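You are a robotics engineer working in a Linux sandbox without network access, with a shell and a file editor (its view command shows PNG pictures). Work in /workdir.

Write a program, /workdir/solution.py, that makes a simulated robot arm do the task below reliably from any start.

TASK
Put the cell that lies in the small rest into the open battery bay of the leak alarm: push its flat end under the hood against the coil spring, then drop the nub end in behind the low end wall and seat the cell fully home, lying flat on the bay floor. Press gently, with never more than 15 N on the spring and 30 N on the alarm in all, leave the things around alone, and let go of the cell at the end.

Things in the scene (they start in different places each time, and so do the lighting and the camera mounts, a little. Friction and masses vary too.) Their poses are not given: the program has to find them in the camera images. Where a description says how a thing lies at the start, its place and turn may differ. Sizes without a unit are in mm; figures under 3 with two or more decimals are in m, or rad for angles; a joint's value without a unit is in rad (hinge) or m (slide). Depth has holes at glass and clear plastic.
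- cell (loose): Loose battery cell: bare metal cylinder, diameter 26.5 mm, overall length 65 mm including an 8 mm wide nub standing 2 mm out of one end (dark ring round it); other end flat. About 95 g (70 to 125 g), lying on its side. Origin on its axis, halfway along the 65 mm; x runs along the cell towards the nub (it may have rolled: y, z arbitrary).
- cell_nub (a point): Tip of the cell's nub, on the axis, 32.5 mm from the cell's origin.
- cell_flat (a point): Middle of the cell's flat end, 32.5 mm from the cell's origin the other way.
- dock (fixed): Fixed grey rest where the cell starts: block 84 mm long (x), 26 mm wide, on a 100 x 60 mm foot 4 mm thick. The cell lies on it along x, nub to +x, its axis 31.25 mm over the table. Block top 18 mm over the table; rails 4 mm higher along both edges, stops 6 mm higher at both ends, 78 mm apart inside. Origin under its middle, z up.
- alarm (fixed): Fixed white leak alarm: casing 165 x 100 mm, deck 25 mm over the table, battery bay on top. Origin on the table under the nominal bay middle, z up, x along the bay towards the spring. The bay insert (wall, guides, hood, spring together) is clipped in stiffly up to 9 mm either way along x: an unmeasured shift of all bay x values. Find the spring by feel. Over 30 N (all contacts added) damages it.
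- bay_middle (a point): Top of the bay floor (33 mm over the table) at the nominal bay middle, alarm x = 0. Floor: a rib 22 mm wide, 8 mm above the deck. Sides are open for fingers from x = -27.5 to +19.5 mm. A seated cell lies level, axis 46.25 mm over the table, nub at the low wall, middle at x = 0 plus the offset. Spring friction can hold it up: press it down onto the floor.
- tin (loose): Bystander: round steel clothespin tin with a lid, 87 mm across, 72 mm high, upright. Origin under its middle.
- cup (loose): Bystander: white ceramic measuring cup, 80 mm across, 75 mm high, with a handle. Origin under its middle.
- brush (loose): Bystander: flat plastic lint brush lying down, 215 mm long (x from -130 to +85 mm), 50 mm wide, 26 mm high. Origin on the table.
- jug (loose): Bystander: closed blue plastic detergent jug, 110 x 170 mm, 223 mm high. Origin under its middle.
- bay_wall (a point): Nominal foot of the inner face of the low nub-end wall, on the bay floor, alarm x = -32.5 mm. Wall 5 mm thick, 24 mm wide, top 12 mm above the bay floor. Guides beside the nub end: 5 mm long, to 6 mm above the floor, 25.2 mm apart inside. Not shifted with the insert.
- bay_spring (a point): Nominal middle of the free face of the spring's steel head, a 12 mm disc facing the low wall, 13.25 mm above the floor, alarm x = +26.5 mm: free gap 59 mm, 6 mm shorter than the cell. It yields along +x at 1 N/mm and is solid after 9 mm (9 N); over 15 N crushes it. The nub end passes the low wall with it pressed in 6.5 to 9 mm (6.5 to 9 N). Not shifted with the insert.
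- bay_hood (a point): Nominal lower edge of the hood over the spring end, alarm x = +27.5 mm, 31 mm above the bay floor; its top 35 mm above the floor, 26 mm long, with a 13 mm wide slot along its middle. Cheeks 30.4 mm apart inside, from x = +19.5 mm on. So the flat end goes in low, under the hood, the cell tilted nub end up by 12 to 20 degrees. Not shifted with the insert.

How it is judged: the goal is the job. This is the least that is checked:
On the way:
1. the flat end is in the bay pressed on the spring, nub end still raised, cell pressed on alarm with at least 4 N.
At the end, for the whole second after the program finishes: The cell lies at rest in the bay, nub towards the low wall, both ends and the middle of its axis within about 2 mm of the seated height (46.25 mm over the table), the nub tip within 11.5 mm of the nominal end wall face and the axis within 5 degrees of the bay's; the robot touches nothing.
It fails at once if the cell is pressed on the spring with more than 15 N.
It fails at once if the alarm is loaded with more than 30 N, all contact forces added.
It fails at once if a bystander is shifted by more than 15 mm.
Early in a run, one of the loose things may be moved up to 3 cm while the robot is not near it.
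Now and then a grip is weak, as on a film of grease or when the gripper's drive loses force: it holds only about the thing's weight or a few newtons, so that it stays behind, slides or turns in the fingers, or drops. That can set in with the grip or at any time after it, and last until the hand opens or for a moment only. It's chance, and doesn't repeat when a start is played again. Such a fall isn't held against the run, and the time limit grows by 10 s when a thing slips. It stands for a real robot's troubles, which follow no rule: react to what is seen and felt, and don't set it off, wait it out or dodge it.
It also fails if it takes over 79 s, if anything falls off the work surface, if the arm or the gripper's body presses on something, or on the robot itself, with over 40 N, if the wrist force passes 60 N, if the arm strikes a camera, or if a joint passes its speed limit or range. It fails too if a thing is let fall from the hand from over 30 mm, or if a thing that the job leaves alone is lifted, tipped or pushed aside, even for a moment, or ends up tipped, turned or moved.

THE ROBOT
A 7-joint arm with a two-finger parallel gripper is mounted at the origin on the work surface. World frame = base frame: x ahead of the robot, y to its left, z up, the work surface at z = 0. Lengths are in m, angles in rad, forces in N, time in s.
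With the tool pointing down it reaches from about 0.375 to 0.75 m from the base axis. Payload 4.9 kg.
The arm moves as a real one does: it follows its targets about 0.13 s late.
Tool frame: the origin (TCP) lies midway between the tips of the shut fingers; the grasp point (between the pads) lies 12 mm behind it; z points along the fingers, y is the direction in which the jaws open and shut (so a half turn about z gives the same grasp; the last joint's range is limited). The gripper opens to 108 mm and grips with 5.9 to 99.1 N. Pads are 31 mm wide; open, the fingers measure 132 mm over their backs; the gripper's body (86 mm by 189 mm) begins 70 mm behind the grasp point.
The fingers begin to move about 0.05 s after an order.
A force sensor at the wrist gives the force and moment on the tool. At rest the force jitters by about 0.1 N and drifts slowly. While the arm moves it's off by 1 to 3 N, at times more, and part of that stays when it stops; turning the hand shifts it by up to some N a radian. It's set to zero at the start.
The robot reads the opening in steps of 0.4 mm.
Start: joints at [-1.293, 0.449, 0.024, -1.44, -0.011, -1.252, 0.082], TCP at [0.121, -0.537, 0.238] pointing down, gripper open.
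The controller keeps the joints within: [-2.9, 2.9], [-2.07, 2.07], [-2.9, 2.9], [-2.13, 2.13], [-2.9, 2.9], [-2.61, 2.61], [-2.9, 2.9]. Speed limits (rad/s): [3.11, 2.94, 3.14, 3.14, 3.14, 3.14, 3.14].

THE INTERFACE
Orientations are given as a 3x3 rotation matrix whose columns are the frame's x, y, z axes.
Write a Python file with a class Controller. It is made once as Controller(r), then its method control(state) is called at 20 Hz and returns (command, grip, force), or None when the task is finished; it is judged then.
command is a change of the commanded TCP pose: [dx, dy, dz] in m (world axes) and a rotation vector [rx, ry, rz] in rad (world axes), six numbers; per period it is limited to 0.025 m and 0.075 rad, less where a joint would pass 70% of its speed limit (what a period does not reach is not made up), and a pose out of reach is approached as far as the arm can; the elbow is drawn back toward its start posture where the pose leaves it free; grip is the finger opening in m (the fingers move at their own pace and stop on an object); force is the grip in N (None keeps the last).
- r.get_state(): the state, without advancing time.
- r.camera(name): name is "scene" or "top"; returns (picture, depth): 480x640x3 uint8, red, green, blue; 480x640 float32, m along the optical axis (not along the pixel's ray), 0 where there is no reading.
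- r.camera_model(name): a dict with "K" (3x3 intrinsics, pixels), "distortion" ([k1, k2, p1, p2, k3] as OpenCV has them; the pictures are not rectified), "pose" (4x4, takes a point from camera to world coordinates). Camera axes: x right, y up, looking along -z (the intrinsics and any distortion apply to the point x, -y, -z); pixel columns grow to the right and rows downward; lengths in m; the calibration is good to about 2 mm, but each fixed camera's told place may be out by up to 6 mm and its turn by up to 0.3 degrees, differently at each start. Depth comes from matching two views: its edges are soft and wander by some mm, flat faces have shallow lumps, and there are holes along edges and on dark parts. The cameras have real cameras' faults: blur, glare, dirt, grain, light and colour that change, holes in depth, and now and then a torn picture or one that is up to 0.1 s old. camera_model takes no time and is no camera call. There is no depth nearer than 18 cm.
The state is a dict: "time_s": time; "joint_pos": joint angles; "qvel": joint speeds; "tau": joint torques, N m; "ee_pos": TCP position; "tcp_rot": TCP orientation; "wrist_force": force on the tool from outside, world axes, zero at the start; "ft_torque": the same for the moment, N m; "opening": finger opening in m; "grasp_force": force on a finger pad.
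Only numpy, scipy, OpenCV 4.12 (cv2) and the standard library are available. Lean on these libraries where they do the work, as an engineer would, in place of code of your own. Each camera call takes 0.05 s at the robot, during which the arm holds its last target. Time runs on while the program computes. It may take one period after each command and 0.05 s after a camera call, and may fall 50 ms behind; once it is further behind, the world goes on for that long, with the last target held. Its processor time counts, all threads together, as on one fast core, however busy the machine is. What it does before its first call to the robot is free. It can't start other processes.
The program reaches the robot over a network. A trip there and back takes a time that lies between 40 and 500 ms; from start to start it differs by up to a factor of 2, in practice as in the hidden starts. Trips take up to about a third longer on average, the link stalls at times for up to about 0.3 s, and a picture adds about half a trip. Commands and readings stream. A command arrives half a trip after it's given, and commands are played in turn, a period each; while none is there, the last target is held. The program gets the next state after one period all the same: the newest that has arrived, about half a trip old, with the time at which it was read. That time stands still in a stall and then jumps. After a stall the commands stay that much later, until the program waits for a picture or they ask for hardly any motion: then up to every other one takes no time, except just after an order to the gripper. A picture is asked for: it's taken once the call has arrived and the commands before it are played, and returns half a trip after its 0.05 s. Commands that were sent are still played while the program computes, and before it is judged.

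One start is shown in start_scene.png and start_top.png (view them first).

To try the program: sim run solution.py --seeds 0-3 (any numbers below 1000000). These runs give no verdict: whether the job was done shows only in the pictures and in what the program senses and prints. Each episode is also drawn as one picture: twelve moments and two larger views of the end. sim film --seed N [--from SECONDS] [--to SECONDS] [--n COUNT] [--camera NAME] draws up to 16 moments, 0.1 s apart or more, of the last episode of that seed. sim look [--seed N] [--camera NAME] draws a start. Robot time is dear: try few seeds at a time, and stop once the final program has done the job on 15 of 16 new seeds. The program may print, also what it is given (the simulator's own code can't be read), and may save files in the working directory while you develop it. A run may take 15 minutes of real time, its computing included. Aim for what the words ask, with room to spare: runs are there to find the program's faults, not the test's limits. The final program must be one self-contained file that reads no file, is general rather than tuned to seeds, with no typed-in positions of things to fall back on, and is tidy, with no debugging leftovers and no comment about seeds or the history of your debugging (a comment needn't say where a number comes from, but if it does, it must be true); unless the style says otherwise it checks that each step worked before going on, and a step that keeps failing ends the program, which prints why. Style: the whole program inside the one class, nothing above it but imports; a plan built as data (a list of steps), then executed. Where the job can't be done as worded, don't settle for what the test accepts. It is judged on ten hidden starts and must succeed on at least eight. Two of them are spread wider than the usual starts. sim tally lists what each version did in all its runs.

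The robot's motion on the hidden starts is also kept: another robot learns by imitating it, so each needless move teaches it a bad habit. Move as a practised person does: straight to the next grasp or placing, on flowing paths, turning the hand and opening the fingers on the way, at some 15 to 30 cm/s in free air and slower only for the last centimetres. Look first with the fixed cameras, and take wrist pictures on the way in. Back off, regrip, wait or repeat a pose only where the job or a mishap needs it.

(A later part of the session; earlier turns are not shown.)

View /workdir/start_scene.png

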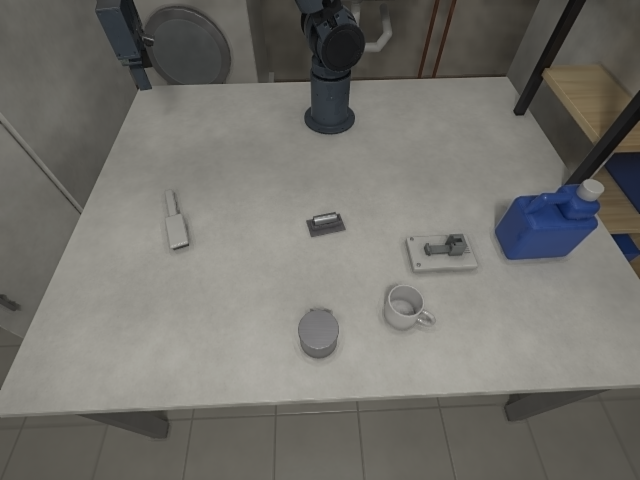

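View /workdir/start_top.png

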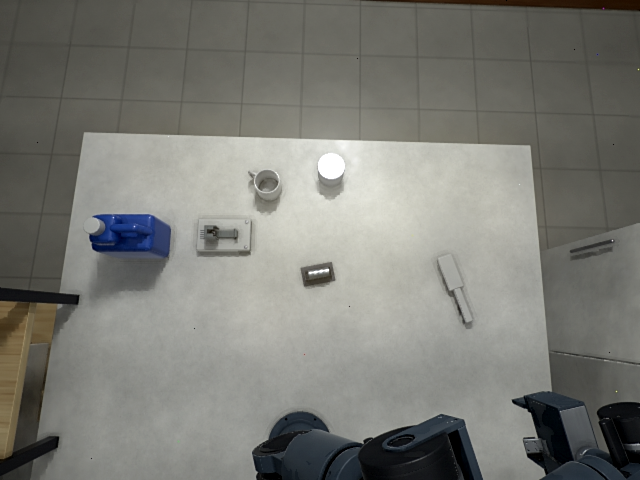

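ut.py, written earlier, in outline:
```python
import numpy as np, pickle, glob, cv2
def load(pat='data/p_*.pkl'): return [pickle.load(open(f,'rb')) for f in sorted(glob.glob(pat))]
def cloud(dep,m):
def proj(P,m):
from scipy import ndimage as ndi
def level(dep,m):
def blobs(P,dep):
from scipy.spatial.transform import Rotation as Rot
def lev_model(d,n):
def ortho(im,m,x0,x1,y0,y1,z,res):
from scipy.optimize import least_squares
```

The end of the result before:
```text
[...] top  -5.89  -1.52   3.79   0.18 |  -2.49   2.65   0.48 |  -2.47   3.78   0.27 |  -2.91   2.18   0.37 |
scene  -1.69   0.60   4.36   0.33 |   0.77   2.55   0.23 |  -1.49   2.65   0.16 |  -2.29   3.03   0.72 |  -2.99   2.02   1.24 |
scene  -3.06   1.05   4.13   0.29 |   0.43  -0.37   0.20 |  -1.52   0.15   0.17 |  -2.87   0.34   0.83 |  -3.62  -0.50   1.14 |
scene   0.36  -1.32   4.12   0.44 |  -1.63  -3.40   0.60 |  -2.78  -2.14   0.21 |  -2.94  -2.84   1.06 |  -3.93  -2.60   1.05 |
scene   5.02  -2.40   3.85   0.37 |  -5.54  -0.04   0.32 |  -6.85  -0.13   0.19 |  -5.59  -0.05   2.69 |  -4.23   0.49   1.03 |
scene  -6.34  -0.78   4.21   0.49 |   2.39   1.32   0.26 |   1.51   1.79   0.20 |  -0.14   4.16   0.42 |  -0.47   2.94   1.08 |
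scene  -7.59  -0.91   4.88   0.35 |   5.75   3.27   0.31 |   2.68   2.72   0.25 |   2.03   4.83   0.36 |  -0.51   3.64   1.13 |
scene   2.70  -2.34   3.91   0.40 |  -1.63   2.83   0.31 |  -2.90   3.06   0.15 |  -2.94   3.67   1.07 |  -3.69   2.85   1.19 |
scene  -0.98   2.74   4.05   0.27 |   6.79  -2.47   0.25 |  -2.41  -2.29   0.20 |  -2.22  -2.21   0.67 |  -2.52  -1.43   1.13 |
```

```bash
cd /workdir; cat > ba.py <<'E'
from ut import *
np.set_printoptions(suppress=True,linewidth=200,precision=2)
def rays(uv,K): return np.c_[(uv[:,0]-K[0,2])/K[0,0],-(uv[:,1]-K[1,2])/K[1,1],-np.ones(len(uv))]
def obs(d,n):
    m,dep,im=lev_model(d,n); g=im.mean(2); O={}
    a=np.radians(np.arange(-84,85,3) if n=='scene' else np.arange(-45,76,2)); N=np.c_[np.cos(a),np.sin(a),0*a]
    o,s=edges(g,m,N*.088,N,sign=1); O['base']=rays(proj(N*(.088+o[:,None]),m),m['K'])
    O['e']=[]
    for j,(P,Nn) in enumerate(((np.c_[np.full(60,.95),np.linspace(-.7,.7,60)],[1,0]),(np.c_[np.linspace(-.2,.92,60),np.full(60,-.75)],[0,-1]),(np.c_[np.linspace(-.2,.92,60),np.full(60,.75)],[0,1]),(np.c_[np.full(60,-.25),np.linspace(-.7,.7,60)],[-1,0]))):
        P=np.c_[P,np.zeros(60)];Nn=np.tile(np.r_[Nn,0],(60,1))
        o,s=edges(g,m,P,Nn,sign=-1); k=s>.4*np.percentile(s,70)
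        O['e'].append(rays(proj(P+Nn*o[:,None],m),m['K'])[k])
    P=cloud(dep,m); ok=(dep>0)&(abs(P[...,2])<.008)&(P[...,0]>-.1)&(P[...,0]<.9)&(abs(P[...,1])<.65)
    v,u=np.nonzero(ndi.binary_erosion(ok,iterations=2)); k=np.random.default_rng(0).choice(len(v),3000); 
    O['p']=rays(np.c_[u[k],v[k]].astype(float),m['K'])*dep[v[k],u[k]][:,None]
    O['T']=d[n+'_m']['pose']; return O
def solve(Os,fs=1e-5,usedepth=1):
    def f(x,show=0):
        r=[]
        for c,O in enumerate(Os):
            p=x[8*c:8*c+8]; R=Rot.from_rotvec(p[3:6]).as_matrix()@O['T'][:3,:3]; t=O['T'][:3,3]+p[:3]; F=np.array([1+p[7],1+p[7],1])
            def hit(q): w=(q*F)@R.T; return t+w*(-t[2]/w[:,2:])
            rr=[(np.linalg.norm(hit(O['base'])[:,:2],axis=1)-x[20])/.001]
            for j,(ax,sg) in enumerate(((0,1),(1,-1),(1,1),(0,-1))): rr.append((hit(O['e'][j])[:,ax]*sg-x[16+j])/.0015)
            rr.append(((O['p']*F*(1+p[6]))@R[2]+t[2])/.006*usedepth)
            if show: print([ '%.2f'%np.median(q) if len(q) else '' for q in rr],['%.2f'%np.median(abs(q)) if len(q) else '' for q in rr])
            r+=rr+[p[:3]/.003/3,p[3:6]/.003/3,[p[6]/.004/3,p[7]/fs/3]]
        return np.concatenate(r)
    x0=np.r_[np.zeros(16),.95,.75,.75,.25,.092]
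    s=least_squares(f,x0,loss='soft_l1',x_scale=.001); s=least_squares(f,s.x,loss='cauchy',x_scale=.001)
    f(s.x,0)
    return s.x
if __name__=='__main__':
  D=load(); OO=[[obs(d,n) for n in('top','scene')] for d in D]
  for fs in(1e-5,.005):
    X=np.array([solve(O,fs) for O in OO])*1000; print(X);print(X.mean(0));print(X.std(0))
E
python3 ba.py
```

```text
[[ -346.84    51.1  -1201.28     0.15    -0.01    -0.01  -993.64     0.   -1112.27   105.74  -778.77     0.07     0.03    -0.06  -993.66     0.       6.02     4.75     4.74     1.57     0.58]
 [ -334.51    34.45 -1202.51     0.02     0.03     0.03  -995.41    -0.   -1115.      90.52  -778.89    -0.22     0.      -0.08  -995.42     0.       4.35     3.42     3.44     1.13     0.42]
 [ -340.62    61.85 -1176.5     -0.01    -0.01     0.05  -995.63     0.   -1096.01    96.69  -793.27    -0.13    -0.06    -0.02  -995.64    -0.       4.15     3.27     3.27     1.09     0.4 ]
 [ -322.79    51.23 -1196.14    -0.15    -0.05     0.03  -994.56     0.   -1097.62   117.89  -754.18    -0.18     0.02    -0.07  -994.52     0.       5.17     4.06     4.09     1.34     0.5 ]
 [    0.1     -8.33 -1206.02    -0.      -0.      -0.    -999.93    -0.    -791.13     8.33  -783.34     0.      -0.      -0.    -999.93    -0.     325.79    73.04   -72.94  -325.71   333.81]
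 [ -359.62    65.36 -1189.33     0.19     0.04    -0.08  -994.27    -0.   -1096.19   102.34  -784.73    -0.1      0.06    -0.13  -994.3      0.       5.44     4.28     4.29     1.41     0.53]
 [ -332.9     39.52 -1187.93    -0.      -0.01     0.07  -995.11     0.   -1101.76   108.81  -778.78     0.01    -0.05    -0.05  -995.12    -0.       4.64     3.66     3.65     1.21     0.45]
 [ -319.79    60.7  -1180.87     0.05     0.05    -0.05  -995.06    -0.   -1089.69   113.72  -753.96    -0.03    -0.08     0.01  -995.09    -0.       4.69     3.68     3.68     1.24     0.45]]
[ -294.62    44.49 -1192.57     0.03     0.       0.    -995.45    -0.   -1062.46    93.01  -775.74    -0.07    -0.01    -0.05  -995.46    -0.      45.03    12.52    -5.72   -39.59    42.14]
[112.03  22.37   9.97   0.1    0.03   0.05   1.8    0.   102.86  33.05  13.29   0.09   0.05   0.04   1.79   0.   106.12  22.88  25.41 108.14 110.24]
[[ -346.84    51.1  -1201.27     0.15    -0.01    -0.01  -993.64     0.01 -1112.27   105.73  -778.77     0.07     0.03    -0.06  -993.65     0.06     6.02     4.75     4.74     1.57     0.58]
 [ -334.51    34.45 -1202.5      0.02     0.03     0.03  -995.41    -0.02 -1115.      90.52  -778.89    -0.22     0.      -0.08  -995.42     0.       4.35     3.42     3.44     1.13     0.42]
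 [ -340.62    61.85 -1176.49    -0.01    -0.01     0.05  -995.63     0.01 -1096.      96.69  -793.26    -0.13    -0.06    -0.02  -995.63    -0.08     4.15     3.27     3.28     1.09     0.4 ]
 [ -322.79    51.23 -1196.14    -0.15    -0.05     0.03  -994.56     0.03 -1097.62   117.89  -754.18    -0.18     0.02    -0.07  -994.52     0.01     5.17     4.06     4.09     1.34     0.5 ]
 [ -323.93    64.32 -1199.84     0.      -0.04     0.1   -994.81     0.02 -1111.13    80.9   -779.36    -0.12    -0.06    -0.09  -994.85    -0.06     4.91     3.88     3.87     1.29     0.48]
 [ -359.62    65.36 -1189.33     0.19     0.04    -0.08  -994.26    -0.02 -1096.18   102.34  -784.73    -0.1      0.06    -0.13  -994.3      0.07     5.44     4.29     4.29     1.41     0.53]
 [    0.1     -1.18 -1193.69    -0.      -0.      -0.    -999.92    -0.    -772.46    68.42  -782.53     0.      -0.      -0.    -999.92    -0.     334.69    40.96   -40.84  -334.6    337.12]
 [ -319.79    60.7  -1180.86     0.05     0.05    -0.05  -995.06    -0.04 -1089.68   113.72  -753.96    -0.03    -0.08     0.01  -995.08    -0.05     4.7      3.69     3.69     1.24     0.45]]
[ -293.5     48.48 -1192.52     0.03     0.       0.01  -995.41    -0.   -1061.29    97.03  -775.71    -0.09    -0.01    -0.06  -995.42    -0.01    46.18     8.54    -1.68   -40.69    42.56]
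[111.69  21.04   9.     0.1    0.03   0.05   1.81   0.02 109.51  15.57  13.25   0.09   0.05   0.04   1.8    0.05 109.05  12.26  14.81 111.09 111.33]
```

```bash
cd /workdir; sed -i 's|r+=rr+\[p|r+=[q*(Os[0]["T"][2,3]/(Os[0]["T"][2,3]+x[2])) for q in rr]+[p|' ba.py; python3 ba.py
```

```text
[[ -1.91  -0.38  -1.66   3.25  -0.88   0.15   2.8   -0.    -0.29  -3.41   1.64   1.96   1.05  -2.39  -0.36   0.   949.03 747.97 748.53 247.95  91.79]
 [ -3.58  -0.28  -2.52  -0.71   2.56   0.17   1.47  -0.     0.87  -0.81   3.17  -5.19   0.1    0.19  -0.43   0.   948.39 747.82 747.81 247.55  91.68]
 [ -5.48  -0.98   0.59  -1.27  -0.76   3.65   0.63  -0.     1.09   4.07  -2.7   -3.76  -4.4    3.03   2.47   0.   948.73 749.21 748.82 248.13  91.6 ]
 [  1.11  -2.95   0.62  -5.15  -2.22  -0.28  -3.87  -0.    -2.51   1.83   2.56  -3.06   0.8   -0.3    3.19   0.   946.63 746.07 746.45 246.36  92.07]
 [  1.26  -0.88   3.4    0.04  -1.8    5.39   0.82  -0.    -0.19  -0.79  -2.65  -1.03  -2.63  -1.83  -5.27   0.   946.88 747.75 746.67 248.98  91.71]
 [  3.76  -2.78   0.88   4.34   1.07  -3.32   0.99  -0.     0.33  -2.26  -1.07  -0.26   2.23  -3.59  -6.05   0.   949.48 748.63 748.34 248.32  92.38]
 [ -0.12  -0.57   2.42  -0.43  -0.77   4.4   -0.32  -0.    -2.99  -0.83  -0.03   1.75  -2.68  -2.99   0.72   0.   948.27 747.73 748.24 246.98  91.92]
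 [  4.85   0.68   0.77   1.08   3.3   -2.57   0.39  -0.    -1.63  -0.6    0.02  -1.09  -3.44   1.98  -1.21   0.   948.42 747.04 746.9  247.72  91.55]]
[ -0.01  -1.02   0.56   0.14   0.06   0.95   0.36  -0.    -0.66  -0.35   0.12  -1.34  -1.12  -0.74  -0.87   0.   948.23 747.78 747.72 247.75  91.84]
[3.3  1.17 1.81 2.72 1.89 3.01 1.81 0.   1.44 2.18 2.08 2.38 2.29 2.23 3.1  0.   0.93 0.88 0.86 0.76 0.26]
[[  -5.59   -0.57    7.55    3.33   -2.3     0.05   10.75   -8.14   -5.04   -2.85   -1.15    1.72   -1.19   -2.35   -5.52    5.55  948.68  748.04  748.53  247.31   91.92]
 [-236.06   25.6   337.3    -9.48  -78.27   -0.52  312.71 -276.33    2.47    1.32  -10.95   -4.44   25.91    0.17    0.52  -51.45  916.96  710.6   709.03  241.19   86.8 ]
 [-406.     11.7   492.17   -4.   -134.52    2.36  474.92 -390.74    0.72    4.2   -32.91    0.     46.88    2.47    1.74 -100.94  882.38  674.24  671.74  235.3    81.46]
 [-136.6     1.14  213.59   -6.26  -52.49   -0.85  188.21 -185.19   -0.34    0.48   -4.63   -1.28   15.24   -0.46    4.74  -28.98  930.43  725.89  725.35  243.19   89.3 ]
 [-227.81  -12.14  322.38    4.97  -81.47    4.94  293.59 -266.55    3.35   -1.84  -17.6     1.     24.6    -2.15   -3.22  -53.9   914.91  709.33  707.68  243.65   86.21]
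 [-208.91   -1.99  350.57    5.08  -72.82   -3.6   317.45 -272.96    4.08   -3.94  -11.67    2.14   24.91   -3.91   -2.77  -45.84  922.9   717.04  715.8   243.61   87.91]
 [-207.77   17.48  318.62   -6.79  -74.08    3.57  288.82 -259.3     0.52   -2.    -10.88    3.96   20.84   -3.68    3.95  -47.24  920.88  715.5   713.81  241.89   87.52]
 [-190.32  -11.15  312.78    6.02  -67.4    -2.86  288.32 -244.41    1.25    0.23   -5.95    0.11   10.93    2.43    1.41  -28.93  938.46  727.16  727.13  244.73   88.86]]
[-202.38    3.76  294.37   -0.89  -70.42    0.39  271.85 -237.95    0.88   -0.55  -11.97    0.4    21.02   -0.93    0.11  -43.97  921.95  715.97  714.88  242.61   87.5 ]
[103.99  12.56 129.73   5.94  34.06   2.82 123.08 101.83   2.64   2.46   9.22   2.35  12.99   2.35   3.39  28.1   18.38  19.58  20.43   3.26   2.81]
```

```bash
cd /workdir; cat > vis.py <<'E'
import cv2
import numpy as np
from scipy import ndimage
from scipy.optimize import least_squares
from scipy.spatial.transform import Rotation


class Vision:
    RADIUS = 0.01325
    HALF = 0.0325
    FLOOR = 0.033
    DECK = 0.025
    DOCK_AXIS = 0.03125
    CAMERAS = ("top", "scene")

    # ------------------------------------------------------------------ cameras

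    @staticmethod
    def frame(x, y, yaw, z=0.0):
        T = np.eye(4)
        T[:2, :2] = [[np.cos(yaw), -np.sin(yaw)], [np.sin(yaw), np.cos(yaw)]]
        T[:3, 3] = x, y, z
        return T

    @staticmethod
    def project(cam, points):
        K, T = cam["K"], cam["pose"]
        p = (points - T[:3, 3]) @ T[:3, :3]
        return np.stack([K[0, 2] - K[0, 0] * p[..., 0] / p[..., 2], K[1, 2] + K[1, 1] * p[..., 1] / p[..., 2]], -1)

    @staticmethod
    def rays(cam, uv):
        K = cam["K"]
        u, v = uv[..., 0], uv[..., 1]
        return np.stack([(u - K[0, 2]) / K[0, 0], (K[1, 2] - v) / K[1, 1], -np.ones(u.shape)], -1)

    def cloud(self, cam):
        """World point of every pixel; NaN where there is no depth."""
        depth = cam["depth"] * cam["scale"]
        v, u = np.indices(depth.shape)
        T = cam["pose"]
        return (self.rays(cam, np.stack([u, v], -1)) * depth[..., None]) @ T[:3, :3].T + T[:3, 3]

    def shoot(self, name, count):
        """Replace a camera's picture and depth by the median of a few frames, which drops a torn one."""
        cam = self.cams[name]
        frames = [self.r.camera(name) for _ in range(count)]
        grey = np.array([cv2.cvtColor(rgb, cv2.COLOR_RGB2GRAY) for rgb, _ in frames], np.float32)
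        depth = np.array([d for _, d in frames])
        seen = (depth > 0).sum(0)
        depth = np.where(2 * seen > count, depth.sum(0) / np.maximum(seen, 1), np.nan)
        cam["grey"], cam["depth"] = np.sort(grey, 0)[count // 2], depth

    def edge_rays(self, cam, points, normals, sign):
        """Rays through the strongest brightness step (rising if sign > 0) across each point on the table."""
        t = np.linspace(-0.018, 0.018, 73)
        uv = self.project(cam, points[:, None] + normals[:, None] * t[:, None])
        inside = ((uv > 2) & (uv < np.array(cam["grey"].shape[::-1]) - 3)).all((1, 2))
        uv = uv.astype(np.float32)
        profile = cv2.remap(cam["grey"], uv[..., 0], uv[..., 1], cv2.INTER_CUBIC)
        slope = sign * ndimage.gaussian_filter1d(profile, 3, axis=1, order=1, mode="nearest")
        row, peak = np.arange(len(points)), slope[:, 1:-1].argmax(1) + 1
        a, b, c = (slope[row, peak + k] for k in (-1, 0, 1))
        offset = t[peak] + (t[1] - t[0]) * np.clip(0.5 * (a - c) / np.minimum(a - 2 * b + c, -1e-9), -1, 1)
        keep = inside & (b > 0.4 * np.percentile(b * inside, 70))
        return self.rays(cam, self.project(cam, points + normals * offset[:, None]))[keep]

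    def table_mask(self, cloud):
        flat = ndimage.binary_opening(np.abs(cloud[..., 2]) < 0.015, iterations=2)
        labels, _ = ndimage.label(flat)
        return labels == np.bincount(labels[flat]).argmax()

    def calibrate(self):
        """Adjust both cameras together: the table is the plane z = 0 with its edges square to the
        base, the arm's round foot is centred on the origin, and the told poses are nearly right."""
        cams = [self.cams[name] for name in self.CAMERAS]
        planes, spans = [], []
        for cam in cams:
            cloud = self.cloud(cam)
            points = cloud[self.table_mask(cloud)]
            spans.append(np.percentile(points[:, :2], [0.05, 99.95], axis=0))
            T = cam["pose"]
            planes.append((points[::len(points) // 1500] - T[:3, 3]) @ T[:3, :3])
        low, high = np.min(spans, (0, 1)), np.max(spans, (0, 1))
        sides = [(0, 1, high[0]), (0, -1, low[0]), (1, 1, high[1]), (1, -1, low[1])]
        marks = []
        for cam, arc in zip(cams, self.FOOT_ARCS):
            angle = np.radians(np.linspace(*arc, 60))
            normals = np.c_[np.cos(angle), np.sin(angle), 0 * angle]
            found = [self.edge_rays(cam, self.FOOT_RADIUS * normals, normals, 1)]
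            for axis, sign, place in sides:
                points, normals = np.zeros((2, 60, 3))
                points[:, axis], normals[:, axis] = place, sign
                points[:, 1 - axis] = np.linspace(low[1 - axis] + 0.04, high[1 - axis] - 0.04, 60)
                found.append(self.edge_rays(cam, points, normals, -1))
            marks.append(found)

        def adjusted(k, x):
            T = cams[k]["pose"].copy()
            T[:3, 3] += x[7 * k:7 * k + 3]
            T[:3, :3] = Rotation.from_rotvec(x[7 * k + 3:7 * k + 6]).as_matrix() @ T[:3, :3]
            return T, 1 + x[7 * k + 6]

        def residuals(x):
            out = [x[:14] / 0.01]
            size = 1 + x[2] / cams[0]["pose"][2, 3]
            for k in range(2):
                T, scale = adjusted(k, x)
                world = [rays @ T[:3, :3].T for rays in marks[k]]
                hits = [T[:2, 3] - T[2, 3] * w[:, :2] / w[:, 2:] for w in world]
                out.append((np.linalg.norm(hits[0], axis=1) - x[18]) / (0.001 * size))
                out += [(hits[1 + j][:, side[0]] - x[14 + j]) / (0.0015 * size) for j, side in enumerate(sides)]
                out.append((scale * planes[k] @ T[2, :3] + T[2, 3]) / (0.005 * size))
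            return np.concatenate(out)

        x = np.r_[np.zeros(14), [side[2] for side in sides], self.FOOT_RADIUS]
        for loss in ("soft_l1", "cauchy"):
            x = least_squares(residuals, x, loss=loss, x_scale=0.001, ftol=1e-6, max_nfev=25).x
        for k, cam in enumerate(cams):
            cam["pose"], cam["scale"] = adjusted(k, x)
        self.table = x[14:18]
        self.calx = x

    FOOT_RADIUS = 0.092
    FOOT_ARCS = ((-45, 75), (-84, 84))

    # ------------------------------------------------------------------ shape models

    @staticmethod
    def box(name, x0, x1, y0, y1, z0, z1):
        """A box (sizes in mm) as a list of (shade, corners, outward normal) faces."""
        span = np.array([[x0, x1], [y0, y1], [z0, z1]]) / 1000
        faces = []
        for axis in range(3):
            for side in range(2):
                corners = np.empty((4, 3))
                corners[:, axis] = span[axis, side]
                corners[:, (axis + 1) % 3] = span[(axis + 1) % 3, [0, 1, 1, 0]]
                corners[:, (axis + 2) % 3] = span[(axis + 2) % 3, [0, 0, 1, 1]]
                faces.append(((name, axis, side), corners, np.eye(3)[axis] * (2 * side - 1)))
        return faces

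    @staticmethod
    def rod(name, x0, x1, radius, z, count=16):
        """A cylinder along x (sizes in mm), every strip of its side with a shade of its own."""
        angle = np.linspace(0, 2 * np.pi, count + 1)
        ring = np.c_[0 * angle, radius * np.cos(angle), z + radius * np.sin(angle)]
        a, b = (ring + [x0, 0, 0]) / 1000, (ring + [x1, 0, 0]) / 1000
        faces = [((name, "end", 0), a[:-1], -np.eye(3)[0]), ((name, "end", 1), b[:-1], np.eye(3)[0])]
        for k, mid in enumerate(angle[:-1] + np.pi / count):
            faces.append(((name, k), np.array([a[k], b[k], b[k + 1], a[k + 1]]), np.array([0, np.cos(mid), np.sin(mid)])))
        return faces

    def bay_model(self, g=(53.5,3,35,-37.5,15.6,47)):
        """The bay insert in the alarm's frame, in layers from the lowest up."""
        end,th,top,w0,gw,back=g
        o=15.2+th
        sides = lambda *a: [self.box(a[0], a[1], a[2], s * a[3], s * a[4], a[5], a[6]) if s > 0 else
                            self.box(a[0], a[1], a[2], s * a[4], s * a[3], a[5], a[6]) for s in (1, -1)]
        return [[self.box("floor", -32.5, 19.5, -11, 11, 25, 33), self.box("inside", 19.5, back, -15.2, 15.2, 25, 33),
                 self.box("wall", w0, -32.5, -12, 12, 25, 45), *sides("guide", -32.5, -27.5, 12.6, gw, 25, 39),
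                 self.box("back", back, end, -15.2, 15.2, 25, 64),
                 self.box("cheek+", 19.5, end, 15.2, o, 25, 33+top), self.box("cheek-", 19.5, end, -o, -15.2, 25, 33+top)],
                [*sides("hood", 27.5, end, 6.5, 15.2, 64, 68), self.box("hood", back, end, -6.5, 6.5, 64, 68)]]

    def dock_model(self):
        return [[self.box("foot", -50, 50, -30, 30, 0, 4)], [self.box("block", -42, 42, -13, 13, 4, 21)],
                [self.box("stop", -42, -39, -13, 13, 21, 24), self.box("stop", 39, 42, -13, 13, 21, 24)]]

    def cell_model(self):
        return [[self.rod("cell", -31.5, 31.5, 13.25, 0)]]

    def render(self, cam, window, items, shades):
        """Share of each pixel of the window that every shade covers; items are (model, pose) pairs."""
        u0, v0, w, h = window
        fine = 6
        labels = np.zeros((h * fine, w * fine), np.uint8)
        for model, T in items:
            local = dict(K=cam["K"], pose=np.linalg.inv(T) @ cam["pose"])
            eye = local["pose"][:3, 3]
            for layer in model:
                for solid in sorted(layer, key=lambda s: -np.linalg.norm(s[0][1].mean(0) + s[1][1].mean(0) - 2 * eye)):
                    for shade, corners, normal in solid:
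                        if normal @ (eye - corners[0]) > 0:
                            uv = (self.project(local, corners) - [u0 - 0.5, v0 - 0.5]) * fine - 0.5
                            cv2.fillConvexPoly(labels, np.rint(uv * 16).astype(np.int32),
                                               shades.setdefault(shade, len(shades) + 1), cv2.LINE_8, 4)
        pixel = (np.arange(h * fine) // fine * w)[:, None] + np.arange(w * fine) // fine
        n = len(shades) + 1
        cover = np.bincount((pixel * n + labels).ravel(), minlength=h * w * n).reshape(h, w, n)
        return cv2.GaussianBlur(cover.astype(np.float32) / fine ** 2, (5, 5), self.BLUR).reshape(h * w, n)

    BLUR = 0.6

    def fit_pictures(self, scene, x, steps, cams, rounds=6):
        """Refine the parameters x of scene(x), a list of (model, pose), until it matches the pictures.
        The lighting is unknown, so every face takes the brightness that fits best."""
        x, steps = np.array(x, float), np.array(steps, float)
        views = []
        for cam in cams:
            corners = np.vstack([c @ T[:3, :3].T + T[:3, 3] for model, T in scene(x)
                                 for layer in model for solid in layer for _, c, _ in solid])
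            uv = self.project(cam, corners)
            u0, v0 = np.maximum(uv.min(0).astype(int) - 4, 0)
            u1, v1 = uv.max(0).astype(int) + 6
            patch = cam["grey"][v0:v1, u0:u1]
            views.append(dict(cam=cam, window=(u0, v0, *patch.shape[::-1]), grey=patch.ravel(), shades={},
                              weight=np.ones(patch.size)))
        for _ in range(rounds):
            H, g = 1e-3 * np.eye(len(x)), np.zeros(len(x))
            for view in views:
                draw = lambda p: self.render(view["cam"], view["window"], scene(p), view["shades"])
                cover, grey = draw(x), view["grey"]
                near = ndimage.binary_dilation((cover[:, 0] < 0.7).reshape(view["window"][:1:-1]), iterations=3).ravel()
                weight = near * view["weight"]
                for _ in range(2):
                    normal = cover.T @ (cover * weight[:, None]) + 0.02 * np.eye(cover.shape[1])
                    tone = grey.mean() + np.linalg.solve(normal, cover.T @ (weight * (grey - grey.mean())))
                    error = grey - cover @ tone
                    spread = 1.5 * np.median(np.abs(error[near])) + 0.5
                    weight = near / (1 + (error / (2.5 * spread)) ** 2)
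                shaded = lambda c: c[:, :len(tone)] @ tone + c[:, len(tone):].sum(1) * grey.mean()
                J = np.stack([(shaded(draw(x + d)) - shaded(draw(x - d))) / 2 for d in np.diag(steps)], 1)
                J -= cover @ np.linalg.solve(normal, cover.T @ (J * weight[:, None]))
                H += J.T @ (J * weight[:, None]) / spread ** 2
                g += J.T @ (weight * error) / spread ** 2
                view.update(tone=tone, cover=cover, error=error, near=near)
            move = np.clip(1.3 * np.linalg.solve(H, g), -3, 3)
            x += move * steps
            if np.abs(move).max() < 0.1:
                break
        return x, views

    # ------------------------------------------------------------------ finding things

    def blobs(self, cam):
        """Things standing on the table, from one camera's depth: their points and outline."""
        cloud = self.cloud(cam)
        x1, x0, y1, y0 = self.table
        x, y, z = np.moveaxis(cloud, -1, 0)
        raised = (z > 0.013) & (x > x0) & (x < x1) & (y > y0) & (y < y1)
        labels, _ = ndimage.label(ndimage.binary_opening(ndimage.binary_closing(raised)))
        out = []
        for k, area in enumerate(ndimage.find_objects(labels), 1):
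            points = cloud[area][(labels[area] == k) & raised[area]]
            if len(points) >= 40:
                centre, size, angle = cv2.minAreaRect(points[:, :2].astype(np.float32))
                out.append(dict(points=points, centre=np.array(centre), length=max(size), width=min(size),
                                height=np.percentile(points[:, 2], 98),
                                yaw=np.radians(angle + 90 * (size[1] > size[0]))))
        return out

    def likeliest(self, blobs, length, width, height):
        misfit = lambda b: np.linalg.norm([b["length"] - length, b["width"] - width, 2 * (b["height"] - height)])
        best = min(blobs, key=misfit, default=None)
        return best if best and misfit(best) < 0.035 else None
E
cat > tv.py <<'E'
from ut import load
from vis import *
import time,pickle
np.set_printoptions(suppress=True,linewidth=200,precision=2)
class R:
    def __init__(s,d): s.d=d; s.i=0
    def camera(s,n): s.i+=1; return s.d[n][s.i%3]
    def camera_model(s,n): return s.d[n+'_m']
def mk(d):
    V=Vision(); V.r=R(d); V.cams={n:dict(V.r.camera_model(n),scale=1.) for n in V.CAMERAS}
    for n in V.CAMERAS: V.shoot(n,3)
    t=time.process_time(); V.calibrate(); print('cal',round(time.process_time()-t,2),V.calx*1000); return V
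def show(views,S=240):
    o=[]
    for v in views:
        sh=v['window'][:1:-1]
        for im in(v['grey'],v['grey']-v['error'],128+2*v['error']*v['near']):
            im=im.reshape(sh); k=max(sh); im=np.pad(im,((0,k-sh[0]),(0,k-sh[1])))
            o.append(cv2.resize(im.astype('f4'),(S,S),interpolation=cv2.INTER_CUBIC))
    return np.hstack(o).clip(0,255).astype('u1')
def init(V):
    B=V.blobs(V.cams['top']); a=V.likeliest(B,.17,.108,.063); d=V.likeliest(B,.087,.036,.045)
    p=a['points']; hood=p[p[:,2]>.052][:,:2].mean(0); ax=np.array([np.cos(a['yaw']),np.sin(a['yaw'])])
    if (hood-a['centre'])@ax<0: ax=-ax
    o=a['centre']+ax*((hood-a['centre'])@ax-.041)
    return np.r_[o,np.arctan2(ax[1],ax[0])],np.r_[d['centre'],d['yaw'],0],a
if __name__=='__main__':
  cv2.setNumThreads(1)
  rows=[];r2=[]
  for d in load():
    V=mk(d); xa,xd,a=init(V); cams=list(V.cams.values()); bay=V.bay_model(); dock=V.dock_model(); cell=V.cell_model()
    sa=lambda x:[(bay,V.frame(*x))]
    sd=lambda x:[(dock,V.frame(*x[:3])),(cell,V.frame(*x[:3])@V.frame(x[3],0,0,V.DOCK_AXIS))]
    for sc,x0,st,rr in((sa,xa,[.001,.001,.025],rows),(sd,xd,[.001,.001,.025,.001],r2)):
        t=time.process_time(); x,vw=V.fit_pictures(sc,x0,st,cams,10); t=time.process_time()-t; rr.append(show(vw))
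        F=V.frame(*x[:3])[:2,:2]
        df=lambda y:np.r_[(y-x)[:2]@F*1000,np.degrees(y[2]-x[2]),(y-x)[3:]*1000]
        print('  ',x[:2]*1000,np.degrees(x[2]).round(1),x[3:]*1000,'init',df(x0),'top',df(V.fit_pictures(sc,x,st,cams[:1],10)[0]),'scene',df(V.fit_pictures(sc,x,st,cams[1:],10)[0]),round(t,2))
  cv2.imwrite('pics/z1.png',np.vstack(rows));cv2.imwrite('pics/z2.png',np.vstack(r2))
E
OMP_NUM_THREADS=1 OPENBLAS_NUM_THREADS=1 python3 tv.py
```

View /workdir/pics/z1.png

View /workdir/pics/z2.png

```text
cal 0.21 [  -1.91   -0.39   -1.92    3.28   -0.96    0.05    2.64   -0.35   -3.54    1.41    1.88    1.11   -2.56   -0.66  948.98 -247.62  748.23 -747.92   91.92]
   [ 542.86 -232.58] 94.5 [] init [ 2.12 -4.26  1.08] top [0.06 0.61 0.08] scene [-0.   -0.14 -0.07] 0.07
   [519.54  89.42] 71.3 [5.43] init [ 2.03 -0.36  0.08 -5.43] top [ 0.15  0.37 -0.19 -0.37] scene [-0.15 -0.54 -0.02  0.34] 0.09
cal 0.16 [  -3.75   -0.36   -2.7    -0.65    2.38    0.19    1.31    0.79   -0.61    3.3    -5.28   -0.05    0.3    -0.45  948.37 -247.42  747.82 -747.76   91.76]
   [596.52 130.62] 65.9 [] init [ 2.34  0.47 -0.68] top [-1.49  0.09  1.55] scene [ 0.1  -0.08 -0.49] 0.05
   [ 522.71 -138.9 ] 63.2 [0.65] init [ 2.61 -1.52  5.09 -0.65] top [ 0.32  0.3   0.26 -0.36] scene [-0.47 -0.64 -0.02  0.84] 0.07
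cal 0.11 [  -5.88   -1.36    0.34   -1.07   -0.97    3.58    0.48    0.33    3.73   -2.51   -3.67   -4.76    2.9     2.47  948.58 -247.98  748.51 -749.26   91.48]
   [512.18 150.88] 61.6 [] init [ 2.23 -1.07 -0.24] top [-1.38 -0.29  0.29] scene [0.17 0.11 0.07] 0.05
   [567.71 -33.94] 134.8 [-3.35] init [-1.56  0.68 -0.21  3.35] top [-0.59 -0.01  0.31  0.21] scene [ 0.82  0.25 -0.06 -0.9 ] 0.08
cal 0.12 [   1.32   -3.04    0.6    -5.     -2.06   -0.21   -3.77   -2.58    2.32    2.74   -3.16    0.61    0.05    3.29  946.54 -246.16  746.62 -745.94   92.11]
   [ 502.87 -266.41] 115.6 [] init [ 0.48 -1.07  0.2 ] top [-0.73 -0.24  1.07] scene [ 0.18  0.11 -0.28] 0.07
   [637.96  84.19] 71.7 [5.04] init [ 1.72 -0.9   2.81 -5.04] top [-0.12  0.02  0.21  0.17] scene [ 0.44  0.07 -0.44 -0.5 ] 0.07
cal 0.12 [   1.44   -1.09    3.75    0.21   -1.73    5.53    1.15    0.15   -0.73   -2.52   -1.13   -2.54   -1.83   -5.09  947.17 -248.99  746.96 -747.89   91.69]
   [580.04  97.54] 65.1 [] init [-0.02 -1.53  1.56] top [ 0.21 -1.4   0.89] scene [-0.12  0.27 -0.26] 0.06
   [ 652.4  -171.08] 76.6 [-2.16] init [-0.79 -0.57 -0.22  2.16] top [-0.23  0.2   0.61  0.54] scene [ 0.19  0.09 -0.36 -0.66] 0.05
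cal 0.11 [   3.59   -2.54    1.22    4.1     0.87   -3.34    1.21    0.29   -2.42   -0.42   -0.28    1.9    -3.61   -5.49  949.68 -248.54  748.59 -749.1    92.38]
   [438.08 244.19] 82.4 [] init [1.51 0.35 1.28] top [0.32 0.02 0.64] scene [-0.01 -0.1  -1.28] 0.07
   [ 557.56 -194.02] 90.9 [3.73] init [-3.75 -0.81  1.42 -3.73] top [-0.13  0.18  0.13  0.16] scene [ 0.12 -1.18 -0.71  0.82] 0.14
cal 0.1 [  -0.43   -0.38    2.38   -0.48   -0.94    4.5    -0.32   -3.12   -0.61    0.06    1.83   -2.77   -2.73    0.79  948.14 -247.04  748.3  -747.58   91.85]
   [ 425.01 -276.91] 77.2 [] init [-1.82  0.09  0.74] top [-1.4  -0.39  1.45] scene [ 0.3  -0.02 -0.31] 0.05
   [525.73 258.48] 58.0 [-4.28] init [ 1.26 -0.82  0.17  4.28] top [ 0.    0.1   0.04 -0.11] scene [-0.12 -0.52 -0.03  0.33] 0.09
cal 0.11 [   4.52    0.55    0.77    1.23    2.92   -2.63    0.38   -1.32   -0.18    0.1    -1.24   -3.46    2.27   -1.17  948.56 -247.36  747.03 -746.99   91.7 ]
   [ 590.8  -214.18] 74.0 [] init [-0.7  -2.86  0.26] top [-0.38  0.58  0.67] scene [ 0.   -0.13 -0.17] 0.06
   [477.77 159.49] 87.9 [0.74] init [ 1.78 -0.05  3.2  -0.74] top [-0.22  2.98 -0.06  0.35] scene [ 0.14 -0.83 -0.53 -0.17] 0.07
```

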